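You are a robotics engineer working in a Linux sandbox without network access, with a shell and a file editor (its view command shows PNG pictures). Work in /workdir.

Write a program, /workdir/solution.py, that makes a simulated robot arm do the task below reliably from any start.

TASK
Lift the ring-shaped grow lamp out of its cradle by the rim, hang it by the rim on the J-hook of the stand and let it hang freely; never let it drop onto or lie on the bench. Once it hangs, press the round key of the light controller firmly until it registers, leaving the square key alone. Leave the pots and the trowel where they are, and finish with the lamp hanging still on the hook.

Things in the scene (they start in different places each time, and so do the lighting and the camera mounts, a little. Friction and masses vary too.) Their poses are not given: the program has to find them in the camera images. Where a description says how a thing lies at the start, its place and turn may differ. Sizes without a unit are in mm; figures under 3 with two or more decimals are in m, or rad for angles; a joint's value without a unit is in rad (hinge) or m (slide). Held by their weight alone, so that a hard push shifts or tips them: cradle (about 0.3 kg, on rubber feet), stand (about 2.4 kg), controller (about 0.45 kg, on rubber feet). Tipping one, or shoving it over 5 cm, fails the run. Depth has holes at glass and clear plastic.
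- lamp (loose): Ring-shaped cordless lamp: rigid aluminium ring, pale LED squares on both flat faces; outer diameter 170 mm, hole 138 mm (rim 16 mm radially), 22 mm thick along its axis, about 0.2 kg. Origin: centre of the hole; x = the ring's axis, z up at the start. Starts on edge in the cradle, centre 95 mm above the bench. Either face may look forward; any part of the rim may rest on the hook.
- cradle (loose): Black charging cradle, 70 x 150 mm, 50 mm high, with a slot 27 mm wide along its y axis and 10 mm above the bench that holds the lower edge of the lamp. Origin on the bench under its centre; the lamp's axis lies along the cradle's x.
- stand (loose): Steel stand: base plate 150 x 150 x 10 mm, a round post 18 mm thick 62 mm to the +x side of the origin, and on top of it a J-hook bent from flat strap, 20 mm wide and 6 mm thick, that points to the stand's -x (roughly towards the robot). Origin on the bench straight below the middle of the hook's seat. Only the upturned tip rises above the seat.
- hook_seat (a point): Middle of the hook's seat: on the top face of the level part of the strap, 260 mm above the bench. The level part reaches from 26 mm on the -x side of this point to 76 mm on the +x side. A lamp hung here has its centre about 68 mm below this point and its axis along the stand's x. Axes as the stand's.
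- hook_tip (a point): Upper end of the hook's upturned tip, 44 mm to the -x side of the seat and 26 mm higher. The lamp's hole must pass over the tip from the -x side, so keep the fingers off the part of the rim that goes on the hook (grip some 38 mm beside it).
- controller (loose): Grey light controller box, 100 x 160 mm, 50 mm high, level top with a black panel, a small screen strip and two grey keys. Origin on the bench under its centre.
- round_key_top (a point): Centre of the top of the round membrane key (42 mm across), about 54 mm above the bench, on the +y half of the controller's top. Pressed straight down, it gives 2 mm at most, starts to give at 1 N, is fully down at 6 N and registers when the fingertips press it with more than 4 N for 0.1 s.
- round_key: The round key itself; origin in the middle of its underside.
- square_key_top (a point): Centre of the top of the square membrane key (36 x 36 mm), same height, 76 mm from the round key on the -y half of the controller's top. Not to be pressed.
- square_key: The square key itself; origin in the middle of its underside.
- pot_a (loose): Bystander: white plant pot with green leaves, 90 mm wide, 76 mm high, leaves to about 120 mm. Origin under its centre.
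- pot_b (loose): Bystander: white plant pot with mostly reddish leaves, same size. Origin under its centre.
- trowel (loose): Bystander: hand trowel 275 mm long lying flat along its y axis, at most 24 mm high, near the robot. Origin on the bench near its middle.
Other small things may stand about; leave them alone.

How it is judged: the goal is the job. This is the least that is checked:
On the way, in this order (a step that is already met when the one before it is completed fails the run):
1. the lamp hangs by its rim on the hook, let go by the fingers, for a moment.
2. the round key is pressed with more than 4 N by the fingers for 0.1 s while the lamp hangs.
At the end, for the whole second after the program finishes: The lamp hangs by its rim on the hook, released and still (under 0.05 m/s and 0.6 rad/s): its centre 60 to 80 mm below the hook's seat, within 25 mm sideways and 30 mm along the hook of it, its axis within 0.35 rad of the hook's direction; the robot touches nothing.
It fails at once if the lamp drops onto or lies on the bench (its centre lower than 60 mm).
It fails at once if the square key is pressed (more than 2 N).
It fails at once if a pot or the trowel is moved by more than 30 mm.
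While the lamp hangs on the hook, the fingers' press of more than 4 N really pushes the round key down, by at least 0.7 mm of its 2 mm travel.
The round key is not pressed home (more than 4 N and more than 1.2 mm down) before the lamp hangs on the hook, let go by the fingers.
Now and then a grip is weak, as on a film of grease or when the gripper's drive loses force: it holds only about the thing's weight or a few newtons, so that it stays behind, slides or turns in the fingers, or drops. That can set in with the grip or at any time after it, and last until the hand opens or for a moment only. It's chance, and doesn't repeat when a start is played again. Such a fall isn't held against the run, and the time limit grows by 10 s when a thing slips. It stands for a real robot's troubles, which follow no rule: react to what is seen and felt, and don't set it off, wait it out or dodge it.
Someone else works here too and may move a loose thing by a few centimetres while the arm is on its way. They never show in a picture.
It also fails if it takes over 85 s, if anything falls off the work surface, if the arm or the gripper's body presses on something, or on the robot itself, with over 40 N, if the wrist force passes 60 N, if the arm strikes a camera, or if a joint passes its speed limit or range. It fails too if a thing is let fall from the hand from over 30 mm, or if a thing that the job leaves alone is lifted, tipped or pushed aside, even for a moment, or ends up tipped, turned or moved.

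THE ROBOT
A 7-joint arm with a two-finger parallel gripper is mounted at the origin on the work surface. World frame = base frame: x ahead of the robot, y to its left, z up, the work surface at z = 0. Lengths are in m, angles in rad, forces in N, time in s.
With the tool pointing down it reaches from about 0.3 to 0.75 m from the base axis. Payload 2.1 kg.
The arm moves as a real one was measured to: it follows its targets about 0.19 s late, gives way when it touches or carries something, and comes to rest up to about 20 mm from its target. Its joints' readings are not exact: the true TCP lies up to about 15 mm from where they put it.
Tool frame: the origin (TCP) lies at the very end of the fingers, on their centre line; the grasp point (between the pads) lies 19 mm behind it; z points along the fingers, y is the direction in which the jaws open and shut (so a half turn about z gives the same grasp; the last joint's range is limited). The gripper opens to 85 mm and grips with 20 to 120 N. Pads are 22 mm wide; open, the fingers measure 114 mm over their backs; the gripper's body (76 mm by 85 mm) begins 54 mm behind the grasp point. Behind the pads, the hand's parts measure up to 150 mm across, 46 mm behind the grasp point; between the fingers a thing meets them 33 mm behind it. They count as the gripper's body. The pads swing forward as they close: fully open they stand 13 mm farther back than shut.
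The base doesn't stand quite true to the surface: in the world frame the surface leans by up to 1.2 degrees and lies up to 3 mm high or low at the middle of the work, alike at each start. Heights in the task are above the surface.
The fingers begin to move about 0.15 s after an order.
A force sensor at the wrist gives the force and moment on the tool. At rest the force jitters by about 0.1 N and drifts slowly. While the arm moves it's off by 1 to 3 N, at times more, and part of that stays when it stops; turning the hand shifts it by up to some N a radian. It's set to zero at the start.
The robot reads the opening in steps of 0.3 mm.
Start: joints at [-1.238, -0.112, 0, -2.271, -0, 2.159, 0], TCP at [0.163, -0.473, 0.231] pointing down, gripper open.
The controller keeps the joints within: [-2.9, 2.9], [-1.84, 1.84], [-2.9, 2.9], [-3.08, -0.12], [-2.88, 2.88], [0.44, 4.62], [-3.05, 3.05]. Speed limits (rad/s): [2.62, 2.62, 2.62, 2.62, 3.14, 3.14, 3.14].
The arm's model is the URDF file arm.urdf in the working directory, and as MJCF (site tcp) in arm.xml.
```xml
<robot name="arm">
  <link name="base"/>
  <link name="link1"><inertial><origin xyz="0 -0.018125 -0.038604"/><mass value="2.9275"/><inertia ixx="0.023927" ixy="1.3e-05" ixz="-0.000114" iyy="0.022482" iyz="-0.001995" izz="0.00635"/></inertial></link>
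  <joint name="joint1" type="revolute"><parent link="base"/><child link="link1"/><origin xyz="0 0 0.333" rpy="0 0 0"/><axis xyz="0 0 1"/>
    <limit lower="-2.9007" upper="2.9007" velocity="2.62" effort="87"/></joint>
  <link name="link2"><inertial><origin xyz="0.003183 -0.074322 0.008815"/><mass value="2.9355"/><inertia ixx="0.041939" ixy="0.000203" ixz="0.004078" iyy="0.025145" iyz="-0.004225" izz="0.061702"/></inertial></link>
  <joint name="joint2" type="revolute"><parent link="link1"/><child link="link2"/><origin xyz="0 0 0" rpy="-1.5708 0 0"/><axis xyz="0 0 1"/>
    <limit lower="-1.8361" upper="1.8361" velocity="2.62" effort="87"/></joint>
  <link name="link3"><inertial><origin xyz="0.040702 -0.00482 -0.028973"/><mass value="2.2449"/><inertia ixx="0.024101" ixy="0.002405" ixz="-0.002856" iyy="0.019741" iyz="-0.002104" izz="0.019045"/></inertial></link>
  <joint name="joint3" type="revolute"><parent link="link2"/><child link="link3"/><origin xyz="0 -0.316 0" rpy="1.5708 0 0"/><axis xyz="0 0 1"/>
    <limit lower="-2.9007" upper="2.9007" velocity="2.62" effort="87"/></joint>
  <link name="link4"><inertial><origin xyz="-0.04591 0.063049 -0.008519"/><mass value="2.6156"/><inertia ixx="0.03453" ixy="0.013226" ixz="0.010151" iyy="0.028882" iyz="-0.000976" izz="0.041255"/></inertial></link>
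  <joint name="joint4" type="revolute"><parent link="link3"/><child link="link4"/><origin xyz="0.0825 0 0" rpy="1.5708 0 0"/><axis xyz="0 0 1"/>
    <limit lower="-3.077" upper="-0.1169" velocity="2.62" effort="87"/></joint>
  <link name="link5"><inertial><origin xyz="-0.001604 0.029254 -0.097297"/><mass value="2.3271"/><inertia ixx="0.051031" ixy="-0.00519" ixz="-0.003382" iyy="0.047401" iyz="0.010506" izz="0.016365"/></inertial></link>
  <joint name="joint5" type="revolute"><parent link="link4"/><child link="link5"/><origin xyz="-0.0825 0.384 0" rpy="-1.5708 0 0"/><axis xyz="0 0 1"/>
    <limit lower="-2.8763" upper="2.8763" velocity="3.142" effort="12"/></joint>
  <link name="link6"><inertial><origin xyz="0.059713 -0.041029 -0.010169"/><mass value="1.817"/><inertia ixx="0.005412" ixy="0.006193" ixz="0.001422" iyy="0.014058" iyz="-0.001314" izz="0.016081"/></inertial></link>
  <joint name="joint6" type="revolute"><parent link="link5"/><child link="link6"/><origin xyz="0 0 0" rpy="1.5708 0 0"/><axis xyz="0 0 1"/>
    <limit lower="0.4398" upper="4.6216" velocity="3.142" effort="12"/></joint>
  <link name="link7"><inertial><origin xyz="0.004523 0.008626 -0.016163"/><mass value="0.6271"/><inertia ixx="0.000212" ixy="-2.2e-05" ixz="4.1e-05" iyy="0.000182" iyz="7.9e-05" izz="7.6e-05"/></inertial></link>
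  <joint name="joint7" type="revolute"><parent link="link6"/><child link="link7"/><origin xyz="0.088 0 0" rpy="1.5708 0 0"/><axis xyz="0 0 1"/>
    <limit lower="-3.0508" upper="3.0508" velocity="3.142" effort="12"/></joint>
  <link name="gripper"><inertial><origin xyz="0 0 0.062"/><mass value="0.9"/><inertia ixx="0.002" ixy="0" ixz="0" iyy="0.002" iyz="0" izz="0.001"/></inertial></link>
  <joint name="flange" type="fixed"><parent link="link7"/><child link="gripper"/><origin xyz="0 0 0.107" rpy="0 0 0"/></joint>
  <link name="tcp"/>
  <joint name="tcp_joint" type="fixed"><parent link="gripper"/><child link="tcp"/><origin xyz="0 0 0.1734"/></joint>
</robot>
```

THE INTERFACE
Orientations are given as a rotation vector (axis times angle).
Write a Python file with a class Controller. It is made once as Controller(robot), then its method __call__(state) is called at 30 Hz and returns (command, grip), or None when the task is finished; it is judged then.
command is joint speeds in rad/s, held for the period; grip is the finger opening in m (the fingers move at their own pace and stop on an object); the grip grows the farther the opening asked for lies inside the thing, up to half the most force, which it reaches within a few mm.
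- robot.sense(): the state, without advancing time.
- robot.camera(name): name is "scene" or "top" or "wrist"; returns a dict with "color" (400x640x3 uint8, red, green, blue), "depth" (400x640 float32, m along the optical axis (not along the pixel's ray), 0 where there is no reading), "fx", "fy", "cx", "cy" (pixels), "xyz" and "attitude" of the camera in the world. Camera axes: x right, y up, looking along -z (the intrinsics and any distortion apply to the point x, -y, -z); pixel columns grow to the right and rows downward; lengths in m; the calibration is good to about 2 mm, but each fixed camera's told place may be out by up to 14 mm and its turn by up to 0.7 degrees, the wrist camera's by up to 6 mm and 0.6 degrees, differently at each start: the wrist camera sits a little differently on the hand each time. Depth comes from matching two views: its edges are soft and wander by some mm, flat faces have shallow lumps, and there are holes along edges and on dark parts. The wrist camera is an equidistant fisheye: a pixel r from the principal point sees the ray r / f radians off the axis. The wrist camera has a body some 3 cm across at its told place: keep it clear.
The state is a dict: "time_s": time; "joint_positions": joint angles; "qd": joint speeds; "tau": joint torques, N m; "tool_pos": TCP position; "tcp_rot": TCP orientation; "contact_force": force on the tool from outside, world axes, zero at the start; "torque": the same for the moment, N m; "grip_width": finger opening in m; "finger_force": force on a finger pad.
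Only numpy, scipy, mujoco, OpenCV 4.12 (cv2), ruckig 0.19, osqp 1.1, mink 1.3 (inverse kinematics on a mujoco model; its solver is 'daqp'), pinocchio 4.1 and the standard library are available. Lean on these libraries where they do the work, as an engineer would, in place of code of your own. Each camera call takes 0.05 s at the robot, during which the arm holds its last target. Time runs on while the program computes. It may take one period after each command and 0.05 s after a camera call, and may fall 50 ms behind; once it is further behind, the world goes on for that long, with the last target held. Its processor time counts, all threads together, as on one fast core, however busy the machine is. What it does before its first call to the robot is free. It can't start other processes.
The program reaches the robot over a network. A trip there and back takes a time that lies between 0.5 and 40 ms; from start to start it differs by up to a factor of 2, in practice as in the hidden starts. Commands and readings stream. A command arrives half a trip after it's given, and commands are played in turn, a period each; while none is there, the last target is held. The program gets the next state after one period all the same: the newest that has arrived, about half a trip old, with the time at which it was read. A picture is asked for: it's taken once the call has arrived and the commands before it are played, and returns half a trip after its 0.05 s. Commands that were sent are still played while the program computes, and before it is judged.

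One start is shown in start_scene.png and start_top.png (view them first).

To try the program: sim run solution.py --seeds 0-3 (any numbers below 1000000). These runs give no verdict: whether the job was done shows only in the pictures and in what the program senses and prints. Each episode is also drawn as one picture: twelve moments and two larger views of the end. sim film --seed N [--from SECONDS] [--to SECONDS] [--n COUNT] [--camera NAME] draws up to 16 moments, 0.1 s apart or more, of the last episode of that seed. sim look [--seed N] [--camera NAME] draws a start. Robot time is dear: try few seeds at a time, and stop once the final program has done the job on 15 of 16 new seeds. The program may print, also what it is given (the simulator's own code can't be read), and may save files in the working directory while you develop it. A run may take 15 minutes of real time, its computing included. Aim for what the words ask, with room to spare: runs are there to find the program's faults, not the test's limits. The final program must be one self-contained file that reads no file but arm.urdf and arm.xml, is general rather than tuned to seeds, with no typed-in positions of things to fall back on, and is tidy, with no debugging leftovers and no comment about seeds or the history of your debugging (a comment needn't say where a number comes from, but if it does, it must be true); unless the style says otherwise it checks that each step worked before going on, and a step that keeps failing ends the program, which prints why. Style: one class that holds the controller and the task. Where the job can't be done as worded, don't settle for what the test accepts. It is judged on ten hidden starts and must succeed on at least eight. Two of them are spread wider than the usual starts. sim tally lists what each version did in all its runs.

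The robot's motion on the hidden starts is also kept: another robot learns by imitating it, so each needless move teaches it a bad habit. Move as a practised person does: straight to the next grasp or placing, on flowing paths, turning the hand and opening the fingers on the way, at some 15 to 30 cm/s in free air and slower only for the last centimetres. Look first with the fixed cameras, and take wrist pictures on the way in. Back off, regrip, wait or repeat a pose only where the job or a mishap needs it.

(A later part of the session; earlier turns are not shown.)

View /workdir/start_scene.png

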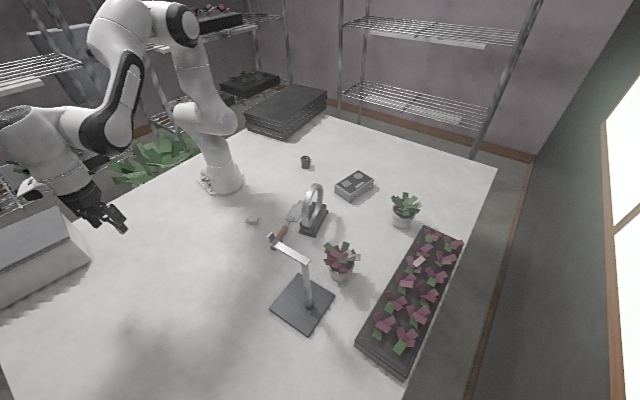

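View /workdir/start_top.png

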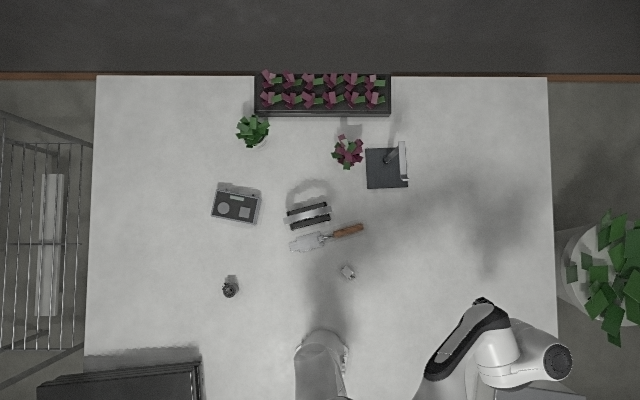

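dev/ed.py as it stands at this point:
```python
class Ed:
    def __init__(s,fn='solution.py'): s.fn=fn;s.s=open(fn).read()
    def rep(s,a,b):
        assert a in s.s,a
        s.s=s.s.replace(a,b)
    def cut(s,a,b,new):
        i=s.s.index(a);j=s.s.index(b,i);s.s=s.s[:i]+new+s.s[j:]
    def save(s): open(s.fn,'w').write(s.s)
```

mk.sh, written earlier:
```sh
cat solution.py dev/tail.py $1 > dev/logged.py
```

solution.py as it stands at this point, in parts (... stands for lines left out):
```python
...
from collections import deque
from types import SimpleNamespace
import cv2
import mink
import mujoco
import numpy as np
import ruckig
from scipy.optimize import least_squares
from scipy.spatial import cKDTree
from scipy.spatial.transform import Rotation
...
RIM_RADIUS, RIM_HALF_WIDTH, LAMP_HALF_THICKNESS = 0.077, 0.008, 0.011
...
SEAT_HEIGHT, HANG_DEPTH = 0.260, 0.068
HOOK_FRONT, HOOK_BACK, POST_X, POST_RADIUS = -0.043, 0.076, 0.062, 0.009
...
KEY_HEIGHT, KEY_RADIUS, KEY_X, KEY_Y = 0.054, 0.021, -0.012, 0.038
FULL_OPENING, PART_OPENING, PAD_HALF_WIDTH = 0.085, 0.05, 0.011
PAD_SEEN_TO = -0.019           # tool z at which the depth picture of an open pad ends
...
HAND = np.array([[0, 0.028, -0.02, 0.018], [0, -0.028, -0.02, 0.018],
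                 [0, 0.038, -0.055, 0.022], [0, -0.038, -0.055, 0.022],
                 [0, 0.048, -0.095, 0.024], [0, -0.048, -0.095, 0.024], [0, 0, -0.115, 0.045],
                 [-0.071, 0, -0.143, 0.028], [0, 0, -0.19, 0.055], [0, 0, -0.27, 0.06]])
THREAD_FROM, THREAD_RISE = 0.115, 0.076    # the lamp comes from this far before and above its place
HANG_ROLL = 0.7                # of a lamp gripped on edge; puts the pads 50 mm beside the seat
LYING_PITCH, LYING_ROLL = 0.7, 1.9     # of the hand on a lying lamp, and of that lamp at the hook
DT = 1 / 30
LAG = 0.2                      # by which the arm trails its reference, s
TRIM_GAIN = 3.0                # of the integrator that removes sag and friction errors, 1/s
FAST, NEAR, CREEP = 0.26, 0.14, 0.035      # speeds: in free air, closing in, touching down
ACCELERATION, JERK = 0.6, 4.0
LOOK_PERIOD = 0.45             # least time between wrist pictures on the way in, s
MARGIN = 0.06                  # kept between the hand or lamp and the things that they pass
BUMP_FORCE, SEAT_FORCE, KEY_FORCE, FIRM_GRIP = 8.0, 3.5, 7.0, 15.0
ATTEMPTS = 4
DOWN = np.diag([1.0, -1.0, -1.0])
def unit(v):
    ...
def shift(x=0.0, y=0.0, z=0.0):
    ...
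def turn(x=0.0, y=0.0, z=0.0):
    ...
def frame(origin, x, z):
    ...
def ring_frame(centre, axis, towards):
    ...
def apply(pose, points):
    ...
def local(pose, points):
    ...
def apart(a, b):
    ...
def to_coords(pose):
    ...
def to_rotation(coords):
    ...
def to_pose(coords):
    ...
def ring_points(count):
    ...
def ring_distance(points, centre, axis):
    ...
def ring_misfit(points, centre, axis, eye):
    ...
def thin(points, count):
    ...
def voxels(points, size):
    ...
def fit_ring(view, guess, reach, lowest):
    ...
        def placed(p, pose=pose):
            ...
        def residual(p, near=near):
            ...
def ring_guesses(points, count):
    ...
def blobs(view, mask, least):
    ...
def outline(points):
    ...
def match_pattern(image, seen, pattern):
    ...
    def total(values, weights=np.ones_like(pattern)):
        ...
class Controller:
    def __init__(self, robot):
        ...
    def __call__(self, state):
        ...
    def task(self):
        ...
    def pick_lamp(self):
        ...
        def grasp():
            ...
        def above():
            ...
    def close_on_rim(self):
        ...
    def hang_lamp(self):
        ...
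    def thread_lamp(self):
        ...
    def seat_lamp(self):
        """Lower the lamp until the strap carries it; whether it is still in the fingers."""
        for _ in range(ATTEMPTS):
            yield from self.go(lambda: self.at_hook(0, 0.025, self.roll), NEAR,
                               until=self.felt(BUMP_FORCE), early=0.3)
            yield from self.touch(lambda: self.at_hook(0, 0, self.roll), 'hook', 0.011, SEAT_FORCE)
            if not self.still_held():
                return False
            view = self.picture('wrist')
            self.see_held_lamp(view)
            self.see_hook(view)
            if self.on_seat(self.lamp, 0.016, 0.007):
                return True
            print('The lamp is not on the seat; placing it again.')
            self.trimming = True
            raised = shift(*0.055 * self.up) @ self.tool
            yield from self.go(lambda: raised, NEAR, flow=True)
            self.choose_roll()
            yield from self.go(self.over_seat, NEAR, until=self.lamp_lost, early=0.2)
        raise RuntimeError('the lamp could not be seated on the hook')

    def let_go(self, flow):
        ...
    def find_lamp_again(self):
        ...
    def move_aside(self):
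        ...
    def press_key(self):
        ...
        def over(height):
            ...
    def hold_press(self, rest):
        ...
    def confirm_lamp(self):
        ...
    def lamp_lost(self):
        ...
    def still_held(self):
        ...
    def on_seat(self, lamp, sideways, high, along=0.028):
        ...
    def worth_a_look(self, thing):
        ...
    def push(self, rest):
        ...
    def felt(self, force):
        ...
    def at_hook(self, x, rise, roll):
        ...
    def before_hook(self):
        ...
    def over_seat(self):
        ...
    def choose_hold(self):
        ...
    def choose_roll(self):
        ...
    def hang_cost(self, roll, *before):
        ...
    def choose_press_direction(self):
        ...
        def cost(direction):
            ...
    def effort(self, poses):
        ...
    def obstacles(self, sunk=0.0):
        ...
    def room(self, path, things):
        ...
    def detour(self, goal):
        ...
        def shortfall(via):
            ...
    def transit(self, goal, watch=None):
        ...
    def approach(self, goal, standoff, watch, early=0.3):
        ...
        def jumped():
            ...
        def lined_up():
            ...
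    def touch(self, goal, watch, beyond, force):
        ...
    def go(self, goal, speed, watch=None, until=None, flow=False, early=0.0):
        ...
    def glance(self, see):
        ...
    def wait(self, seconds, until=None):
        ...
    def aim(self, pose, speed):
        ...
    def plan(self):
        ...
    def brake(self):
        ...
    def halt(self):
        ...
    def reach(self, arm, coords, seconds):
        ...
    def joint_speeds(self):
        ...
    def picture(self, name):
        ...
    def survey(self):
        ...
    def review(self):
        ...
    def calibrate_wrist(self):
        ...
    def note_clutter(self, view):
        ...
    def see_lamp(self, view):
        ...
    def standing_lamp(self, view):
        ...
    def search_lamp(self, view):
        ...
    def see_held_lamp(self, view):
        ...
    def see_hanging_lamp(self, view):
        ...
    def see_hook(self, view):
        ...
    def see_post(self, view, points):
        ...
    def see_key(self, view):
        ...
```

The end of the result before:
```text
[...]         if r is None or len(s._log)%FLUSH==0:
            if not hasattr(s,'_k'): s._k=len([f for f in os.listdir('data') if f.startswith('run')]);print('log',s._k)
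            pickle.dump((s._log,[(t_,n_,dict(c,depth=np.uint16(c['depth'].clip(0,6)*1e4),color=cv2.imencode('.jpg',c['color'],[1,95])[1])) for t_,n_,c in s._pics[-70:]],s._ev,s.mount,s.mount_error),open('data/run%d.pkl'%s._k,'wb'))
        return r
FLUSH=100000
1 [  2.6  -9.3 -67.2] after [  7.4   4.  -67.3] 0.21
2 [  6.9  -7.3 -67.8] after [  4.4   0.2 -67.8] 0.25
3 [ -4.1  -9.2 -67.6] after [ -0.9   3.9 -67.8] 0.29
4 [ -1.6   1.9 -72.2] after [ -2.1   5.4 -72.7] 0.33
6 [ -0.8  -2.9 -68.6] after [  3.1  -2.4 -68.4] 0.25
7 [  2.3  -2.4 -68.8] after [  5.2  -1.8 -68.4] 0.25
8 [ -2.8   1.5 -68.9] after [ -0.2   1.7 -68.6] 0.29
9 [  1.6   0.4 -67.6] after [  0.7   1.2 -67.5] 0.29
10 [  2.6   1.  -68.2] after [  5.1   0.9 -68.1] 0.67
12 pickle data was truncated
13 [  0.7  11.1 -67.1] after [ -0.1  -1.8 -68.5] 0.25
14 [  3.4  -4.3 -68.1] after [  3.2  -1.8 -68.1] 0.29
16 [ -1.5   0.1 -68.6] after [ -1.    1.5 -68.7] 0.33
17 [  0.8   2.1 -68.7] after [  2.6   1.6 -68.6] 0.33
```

```bash
cd /workdir/dev && python - <<'E'
from ed import Ed
e=Ed('../solution.py')
e.rep("self.on_seat(self.lamp, 0.016, 0.007)","self.on_seat(self.lamp, 0.016, 0.007, along=0.016)")
e.save()
E
cd ..; md5sum solution.py; sim run solution.py --seeds 112-115
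```

```text
e887182d174a580937169db58b544133  solution.py
seed 112: ran (18.75 s)
  peaks (forces smoothed over 0.04 s; joint_speed as a share of its limit): {'wrist_N': 9.5, 'joint_speed': 0.38}
  printed:
    Done: the round key was pressed and the lamp hangs still on the hook.
seed 113: ran (17.52 s)
  peaks (forces smoothed over 0.04 s; joint_speed as a share of its limit): {'wrist_N': 10.73, 'joint_speed': 0.36}
  printed:
    Done: the round key was pressed and the lamp hangs still on the hook.
seed 114: ran (17.65 s)
  peaks (forces smoothed over 0.04 s; joint_speed as a share of its limit): {'wrist_N': 10.62, 'joint_speed': 0.44}
  printed:
    Done: the round key was pressed and the lamp hangs still on the hook.
seed 115: ran (17.86 s, 0.06 s of it while the program computed)
  peaks (forces smoothed over 0.04 s; joint_speed as a share of its limit): {'wrist_N': 11.47, 'joint_speed': 0.41}
  printed:
    Done: the round key was pressed and the lamp hangs still on the hook.
seed 112 drawn, picture: /workdir/pics/film_47_112.png
seed 113 drawn, picture: /workdir/pics/film_47_113.png
seed 114 drawn, picture: /workdir/pics/film_47_114.png
seed 115 drawn, picture: /workdir/pics/film_47_115.png
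4 run
```

View /workdir/pics/film_47_112.png

View /workdir/pics/film_47_113.png

View /workdir/pics/film_47_114.png

View /workdir/pics/film_47_115.png

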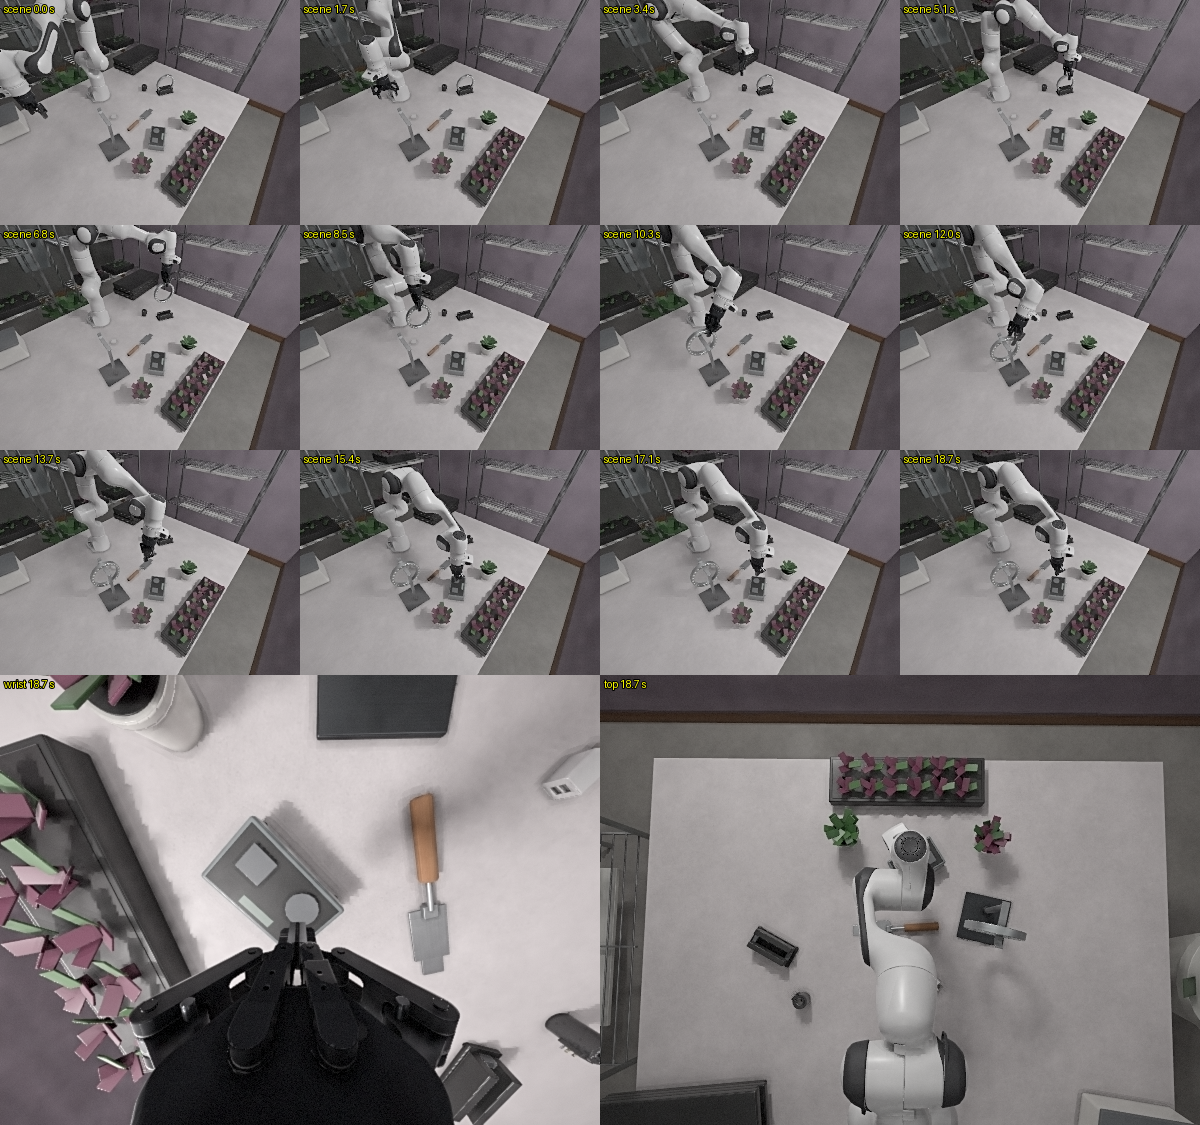

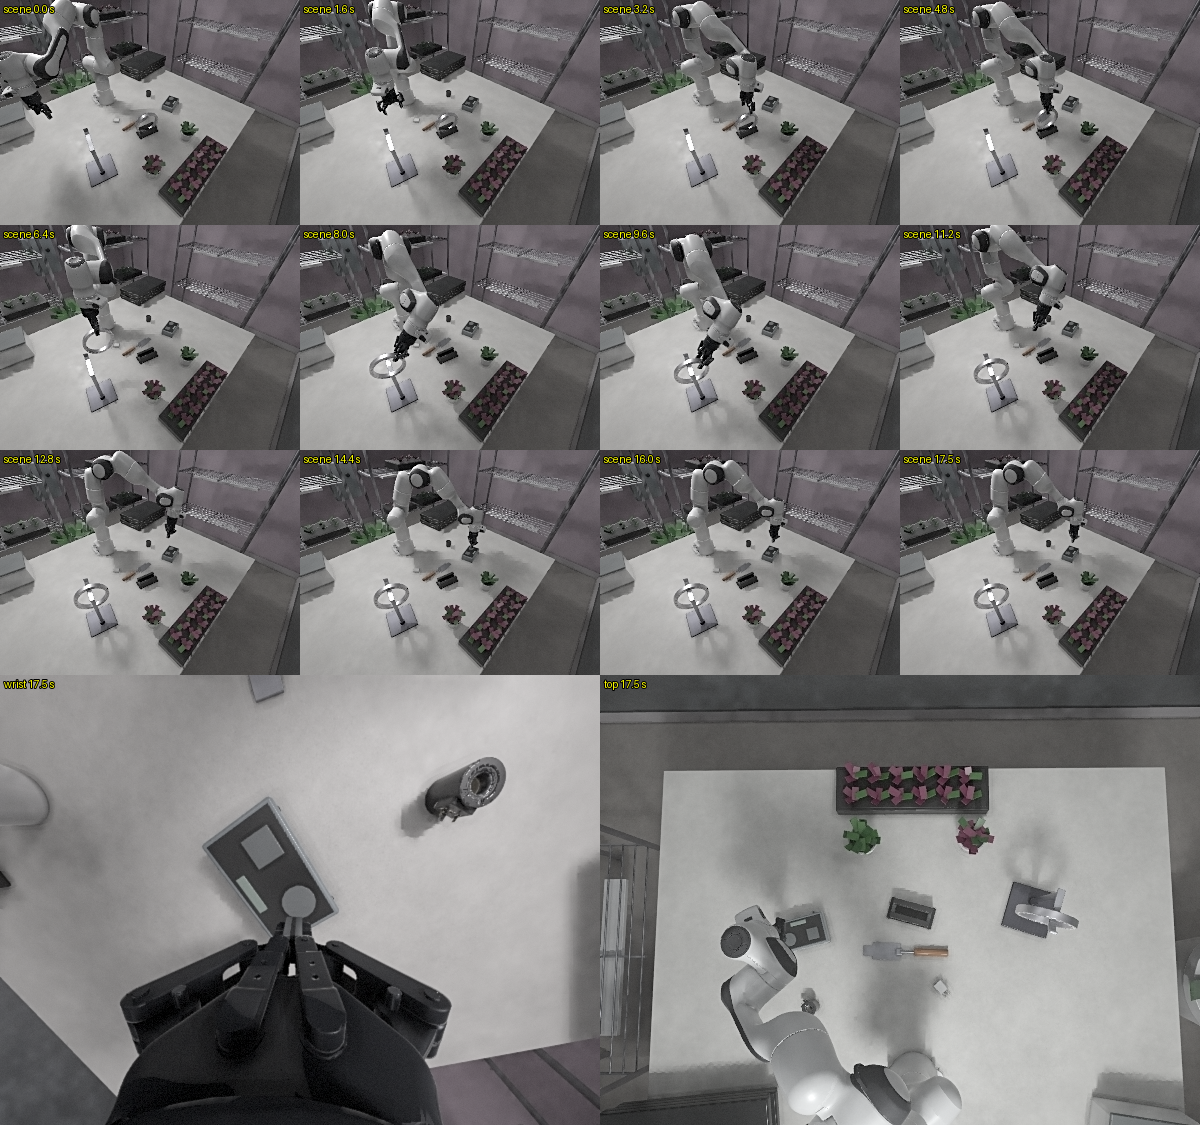

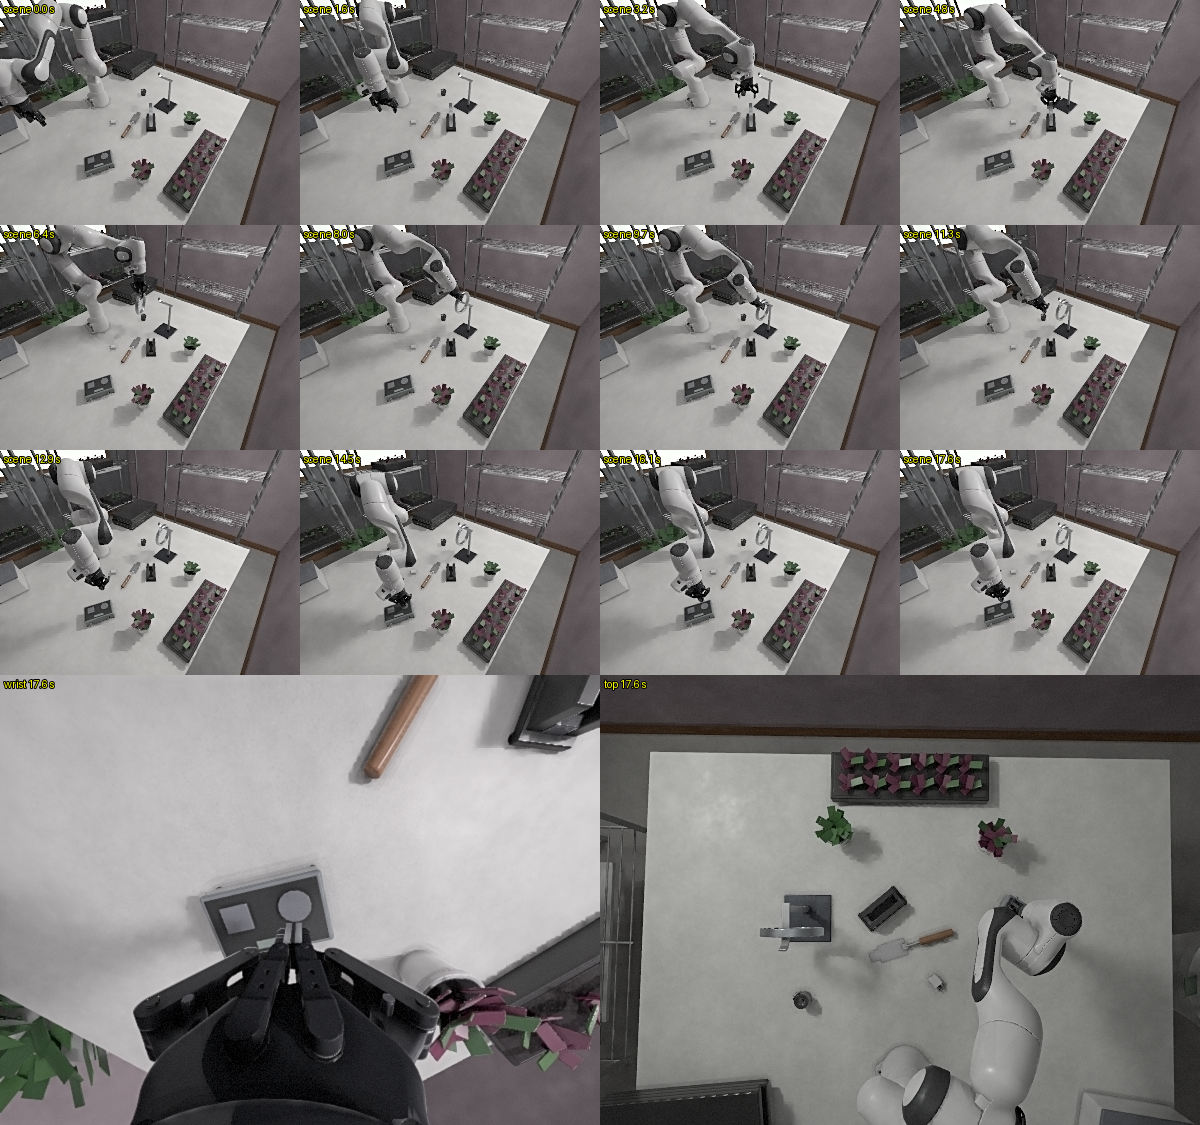

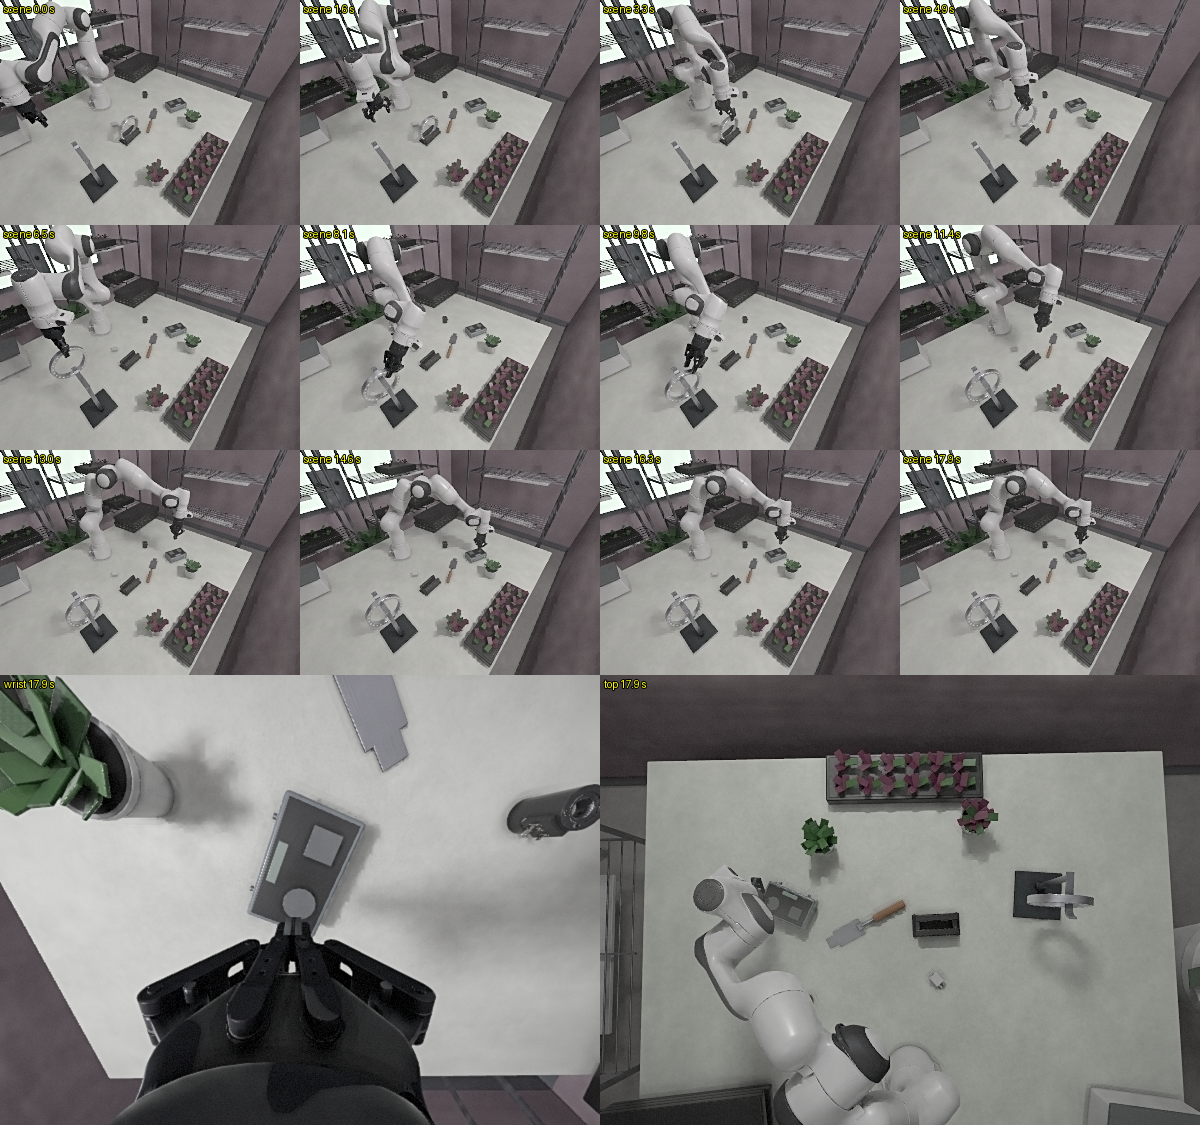

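```bash
cd /workdir && sim run solution.py --seeds 116-119
```

```text
seed 116: ran (16.7 s, 0.05 s of it while the program computed)
  peaks (forces smoothed over 0.04 s; joint_speed as a share of its limit): {'wrist_N': 8.87, 'joint_speed': 0.34}
  printed:
    Done: the round key was pressed and the lamp hangs still on the hook.
seed 117: ran (22.47 s, 0.06 s of it while the program computed)
  peaks (forces smoothed over 0.04 s; joint_speed as a share of its limit): {'wrist_N': 22.59, 'joint_speed': 0.29}; upsets: ['stand was moved 29 mm at 9.2 s']
  printed:
    The lamp is not on the seat; placing it again.
    The lamp is not on the seat; placing it again.
    Done: the round key was pressed and the lamp hangs still on the hook.
seed 118: ran (19.65 s, 0.06 s of it while the program computed)
  peaks (forces smoothed over 0.04 s; joint_speed as a share of its limit): {'wrist_N': 10.65, 'joint_speed': 0.43}; upsets: ['stand was moved 15 mm at 11.3 s']
  printed:
    Done: the round key was pressed and the lamp hangs still on the hook.
seed 119: ran (18.18 s, 0.06 s of it while the program computed)
  peaks (forces smoothed over 0.04 s; joint_speed as a share of its limit): {'wrist_N': 10.21, 'joint_speed': 0.43}
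  printed:
    Done: the round key was pressed and the lamp hangs still on the hook.
seed 116 drawn, picture: /workdir/pics/film_51_116.png
seed 117 drawn, picture: /workdir/pics/film_51_117.png
seed 118 drawn, picture: /workdir/pics/film_51_118.png
seed 119 drawn, picture: /workdir/pics/film_51_119.png
4 run
```

```bash
cd /workdir && sim film --seed 117 --from 8.6 --to 16.1 --n 16 --camera wrist; sim film --seed 117 --from 8.6 --to 16.1 --n 16 --camera scene
```

View /workdir/pics/film_51_117.png

View /workdir/pics/film_51_118.png

```text
picture: /workdir/pics/part_5_117.png
picture: /workdir/pics/part_6_117.png
```

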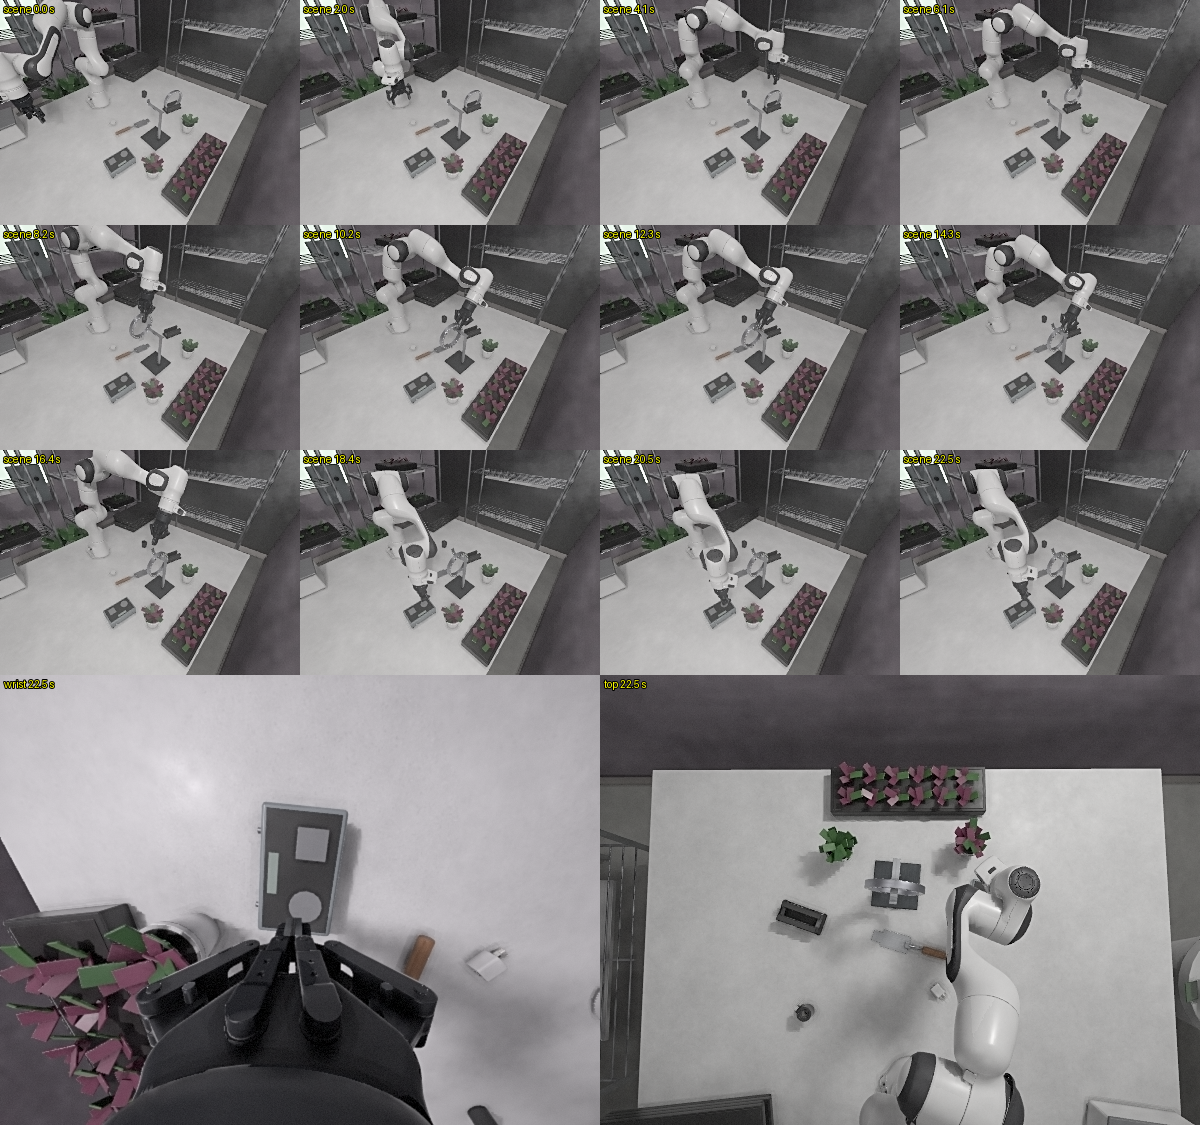

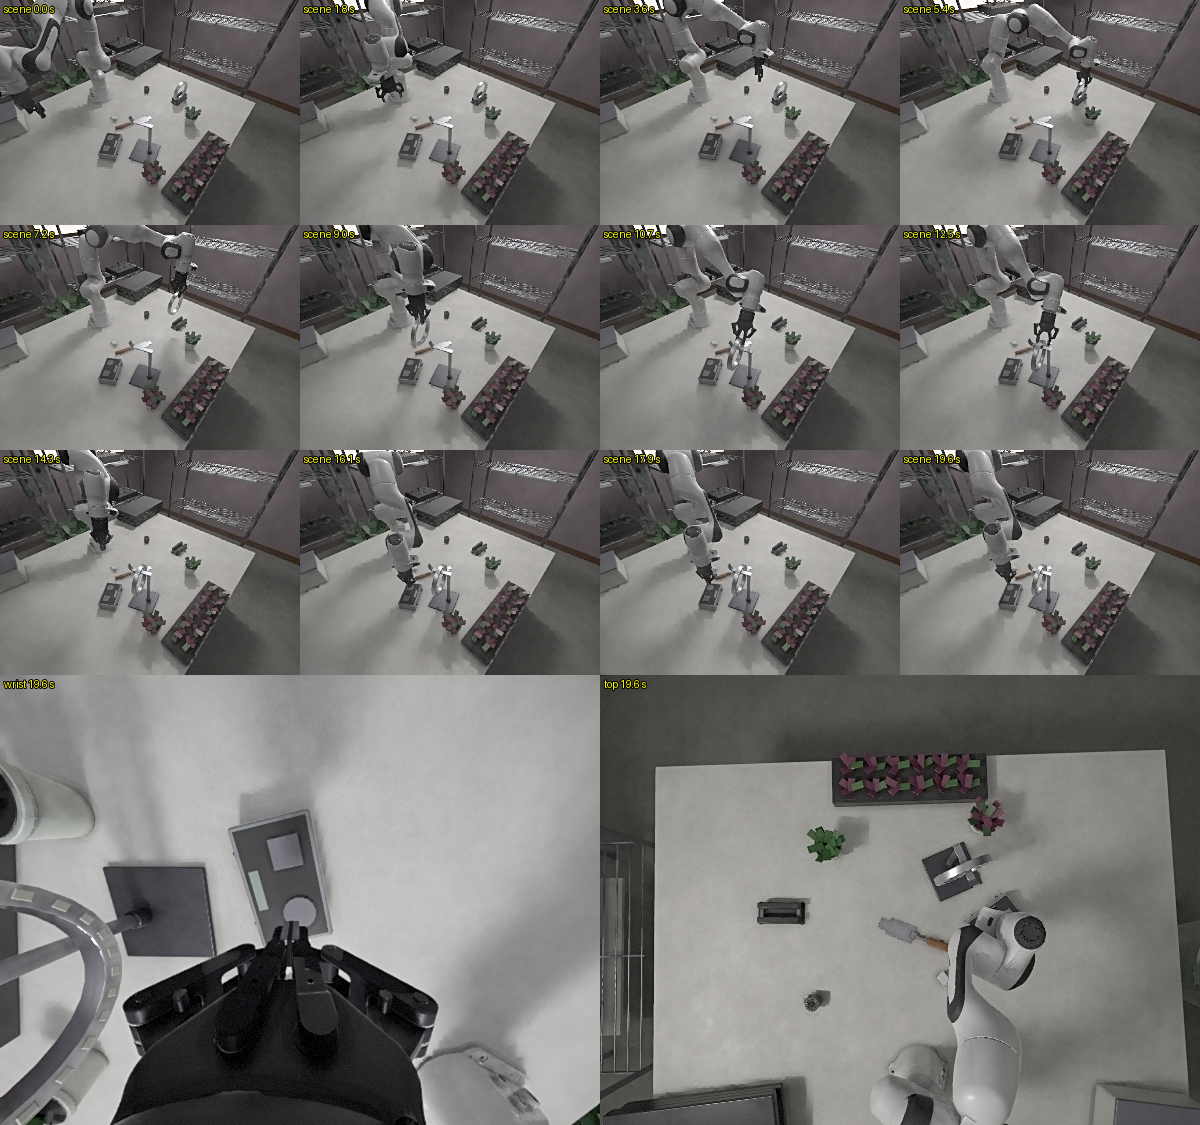

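View /workdir/pics/part_5_117.png

View /workdir/pics/part_6_117.png

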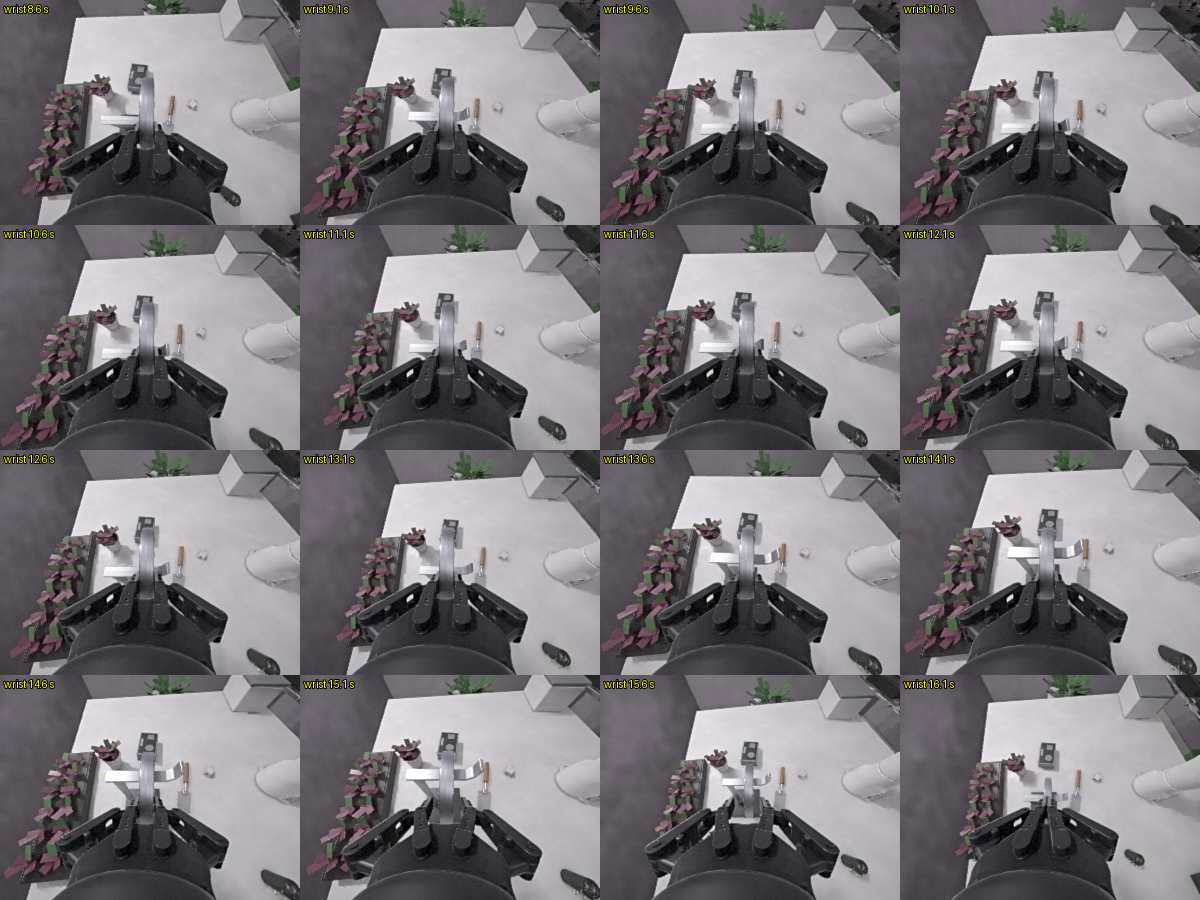

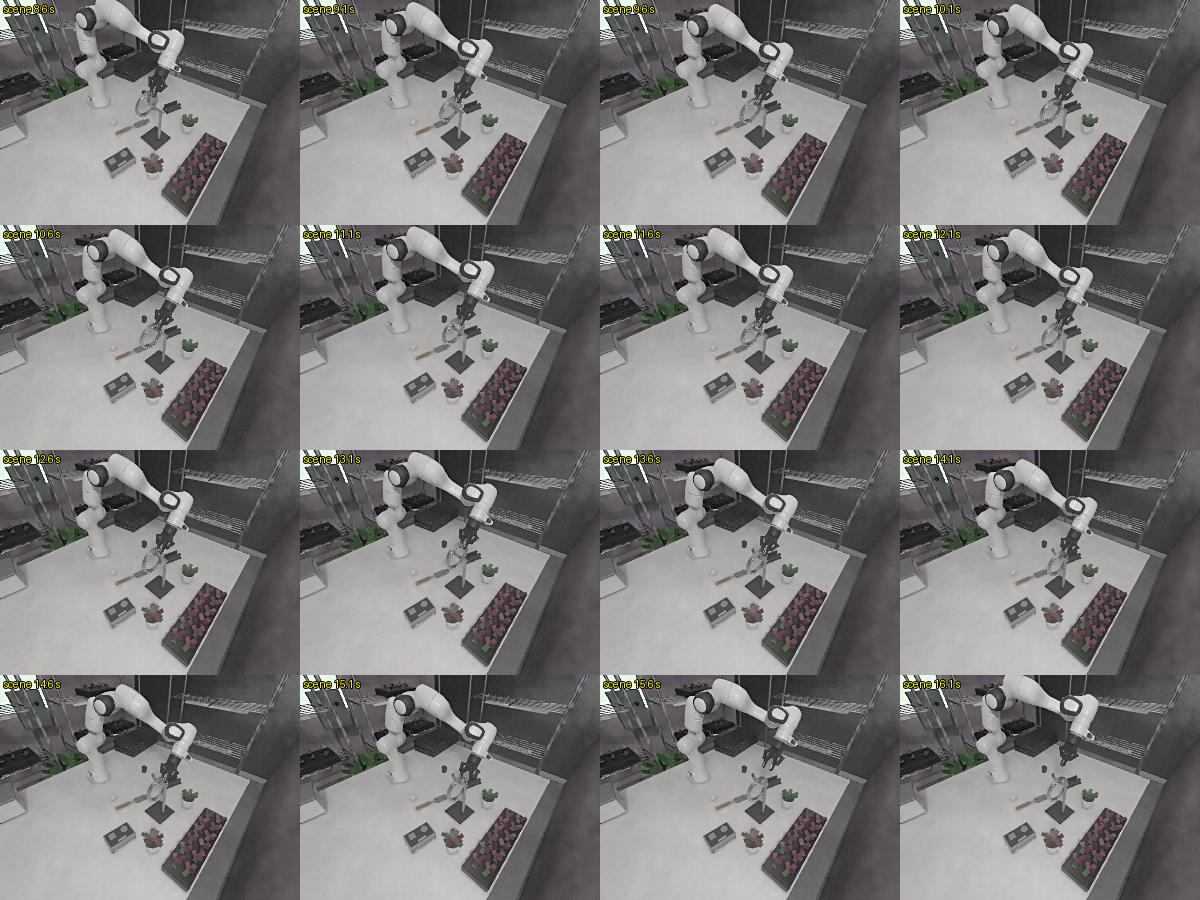

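```bash
cd /workdir && sh dev/mk.sh && sim run dev/logged.py --seeds 117 && python dev/an.py 18
```

```text
seed 117: ran (22.07 s)
  peaks (forces smoothed over 0.04 s; joint_speed as a share of its limit): {'wrist_N': 12.08, 'joint_speed': 0.29}; upsets: ['stand was moved 29 mm at 9.2 s']
  printed:
    The lamp is not on the seat; placing it again.
    The lamp is not on the seat; placing it again.
    Done: the round key was pressed and the lamp hangs still on the hook.
    log 18
seed 117 drawn, picture: /workdir/pics/film_52_117.png
1 run
0.00 pick_lamp:315 transit:668 [ 0.1631 -0.4719  0.2295]
0.00     see_lamp #1 top 0.016 [0.5081 0.3581 0.0978]  -20
0.00     see_hook #1 top 0.000 [0.5593 0.0257 0.2584]   -6
0.00     see_key #1 top 0.012 [ 0.5512 -0.2194  0.0512]  -13
3.61 pick_lamp:316 approach:682 [0.4444 0.2408 0.2497]
3.74     see_lamp #2 wrist 0.012 [0.5241 0.3365 0.1017]  -22
4.29     see_lamp #3 wrist 0.012 [0.5215 0.3383 0.102 ]  -22
4.64 pick_lamp:320 [0.5101 0.3461 0.172 ]
4.91 pick_lamp:322 close_on_rim:334 [0.5223 0.3403 0.1526]
4.91     see_hook #4 top 0.012 [0.5729 0.0046 0.2579]   -5
4.91     see_key #4 top 0.016 [ 0.5647 -0.2391  0.0508]  -13
5.22 pick_lamp:322 close_on_rim:336 [0.5256 0.3396 0.1524]
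5.29 pick_lamp:327 [0.5258 0.3399 0.1527]
6.03 hang_lamp:348 thread_lamp:354 transit:667 [0.5212 0.339  0.2042]
6.79 hang_lamp:348 thread_lamp:354 transit:668 [0.5014 0.2731 0.3104]
7.33 hang_lamp:348 thread_lamp:356 approach:682 [0.4701 0.1305 0.3134]
7.33     see_held_lamp #5 wrist 0.016 [0.002  0.0003 0.0507]   90 centre in tool [-0.0013 -0.002   0.0506]
7.33     see_hook #5 wrist 0.020 [0.564  0.0041 0.266 ]   -8 lamp in hook [-0.1133  0.1015 -0.0006]
7.88     see_held_lamp #6 wrist 0.008 [0.0008 0.0004 0.0511]   90 centre in tool [-0.0017 -0.0008  0.0511]
7.88     see_hook #6 wrist 0.012 [0.5668 0.0009 0.2645]   -7 lamp in hook [-0.1028 -0.0053  0.0006]
8.46 hang_lamp:348 seat_lamp:369 [0.5206 0.0205 0.3107]
8.46     see_post #7 wrist 0.000 [0.5668 0.0009 0.2645]   -7 lamp in hook [-0.044  -0.0101  0.002 ]
8.46     see_hook #7 wrist 0.000 [0.5668 0.0009 0.2645]   -7 lamp in hook [-0.044  -0.0101  0.002 ]
8.88 hang_lamp:348 seat_lamp:371 touch:716 [0.5644 0.0321 0.2979]
8.97 hang_lamp:348 seat_lamp:371 touch:714 [0.568  0.0326 0.291 ]
9.07 hang_lamp:348 seat_lamp:371 touch:716 [0.5678 0.0326 0.2823]
9.07     see_hook #8 wrist 0.008 [0.5698 0.009  0.2655]   -7 lamp in hook [-0.0069 -0.0098 -0.0251]
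9.32 hang_lamp:348 seat_lamp:382 [0.5727 0.0313 0.272 ]
9.32     see_held_lamp #9 wrist 0.012 [0.0012 0.0003 0.0509]   90 centre in tool [-0.0012 -0.0012  0.0508]
9.32     see_post #9 wrist 0.000 [0.5698 0.009  0.2655]   -7 lamp in hook [-0.002  -0.0102 -0.0321]
9.32     see_hook #9 wrist 0.004 [0.5698 0.009  0.2655]   -7 lamp in hook [-0.002  -0.0102 -0.0321]
9.91 hang_lamp:348 seat_lamp:384 [0.5738 0.032  0.2715]
10.44 hang_lamp:348 seat_lamp:369 [0.5805 0.0419 0.3014]
10.78 hang_lamp:348 seat_lamp:371 touch:716 [0.5753 0.0434 0.311 ]
11.01 hang_lamp:348 seat_lamp:371 touch:714 [0.5678 0.04   0.2907]
11.11 hang_lamp:348 seat_lamp:371 touch:716 [0.5687 0.0406 0.2776]
11.11     see_post #10 wrist 0.000 [0.5698 0.009  0.2655]   -7 lamp in hook [-0.0057 -0.0011 -0.0295]
11.11     see_hook #10 wrist 0.004 [0.5698 0.009  0.2655]   -7 lamp in hook [-0.0057 -0.0011 -0.0295]
11.22 hang_lamp:348 seat_lamp:382 [0.5714 0.0418 0.2695]
11.22     see_held_lamp #11 wrist 0.012 [0.0012 0.0003 0.0509]   90 centre in tool [-0.0012 -0.0012  0.0509]
11.22     see_post #11 wrist 0.000 [0.5838 0.0348 0.2659]   -7 lamp in hook [-0.0149 -0.0275 -0.0343]
11.22     see_hook #11 wrist 0.008 [0.5838 0.0348 0.2659]   -7 lamp in hook [-0.0149 -0.0275 -0.0343]
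11.78 hang_lamp:348 seat_lamp:384 [0.572  0.0421 0.2693]
12.28 hang_lamp:348 seat_lamp:369 [0.5811 0.0467 0.2902]
12.61 hang_lamp:348 seat_lamp:371 touch:716 [0.5851 0.0635 0.3096]
12.81 hang_lamp:348 seat_lamp:371 touch:714 [0.5843 0.0666 0.2919]
12.91 hang_lamp:348 seat_lamp:371 touch:716 [0.5842 0.0667 0.2786]
12.91     see_hook #12 wrist 0.004 [0.5831 0.0362 0.2662]   -7 lamp in hook [-0.0038 -0.0031 -0.0297]
13.76 hang_lamp:349 let_go:391 [0.595  0.0683 0.2348]
13.76     see_held_lamp #13 wrist 0.020 [0.0026 0.0003 0.0507]   90 centre in tool [-0.0015 -0.0026  0.0507]
13.76     see_hook #13 wrist 0.008 [0.5817 0.0378 0.2652]   -7 lamp in hook [ 0.0053 -0.0012 -0.0688]
14.11 hang_lamp:349 let_go:396 [0.5948 0.0682 0.2345]
14.64 hang_lamp:350 [0.5978 0.0725 0.2398]
14.74 press_key:450 transit:667 [0.5987 0.0772 0.2513]
14.74     see_hanging_lamp #14 wrist 0.012 [0.5899 0.0354 0.1967]   -8 HUNG
15.29     see_key #15 wrist 0.012 [ 0.5655 -0.2412  0.0627]  -14 HUNG
15.44 press_key:450 transit:668 [0.5905 0.0768 0.3483]
15.88     see_key #16 wrist 0.012 [ 0.5645 -0.2451  0.0612]  -14 HUNG
16.46     see_key #17 wrist 0.016 [ 0.5606 -0.2441  0.0585]  -14 HUNG
16.57 press_key:451 approach:682 [ 0.5639 -0.1541  0.2645]
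17.03     see_key #18 wrist 0.020 [ 0.5599 -0.2441  0.056 ]  -13 HUNG
17.62 press_key:454 touch:716 [ 0.5599 -0.2346  0.1196]
17.62     see_key #19 wrist 0.016 [ 0.5605 -0.2419  0.0553]  -13 HUNG
17.73 press_key:454 touch:714 [ 0.5593 -0.2376  0.1028]
17.82 press_key:454 touch:716 [ 0.5578 -0.2402  0.0884]
17.82     see_key #20 wrist 0.016 [ 0.5607 -0.241   0.0551]  -13 HUNG
18.88 press_key:455 hold_press:481 [ 0.5617 -0.2419  0.0527]
19.21 press_key:459 [ 0.5618 -0.2419  0.0528]
20.11 confirm_lamp:495 [ 0.5744 -0.2465  0.1031]
20.11     see_key #21 wrist 0.012 [ 0.5607 -0.241   0.055 ]  -13 HUNG
20.44  [ 0.5739 -0.2457  0.1197]
cpu [(0.0, 0.114), (20.11, 0.091)]
```

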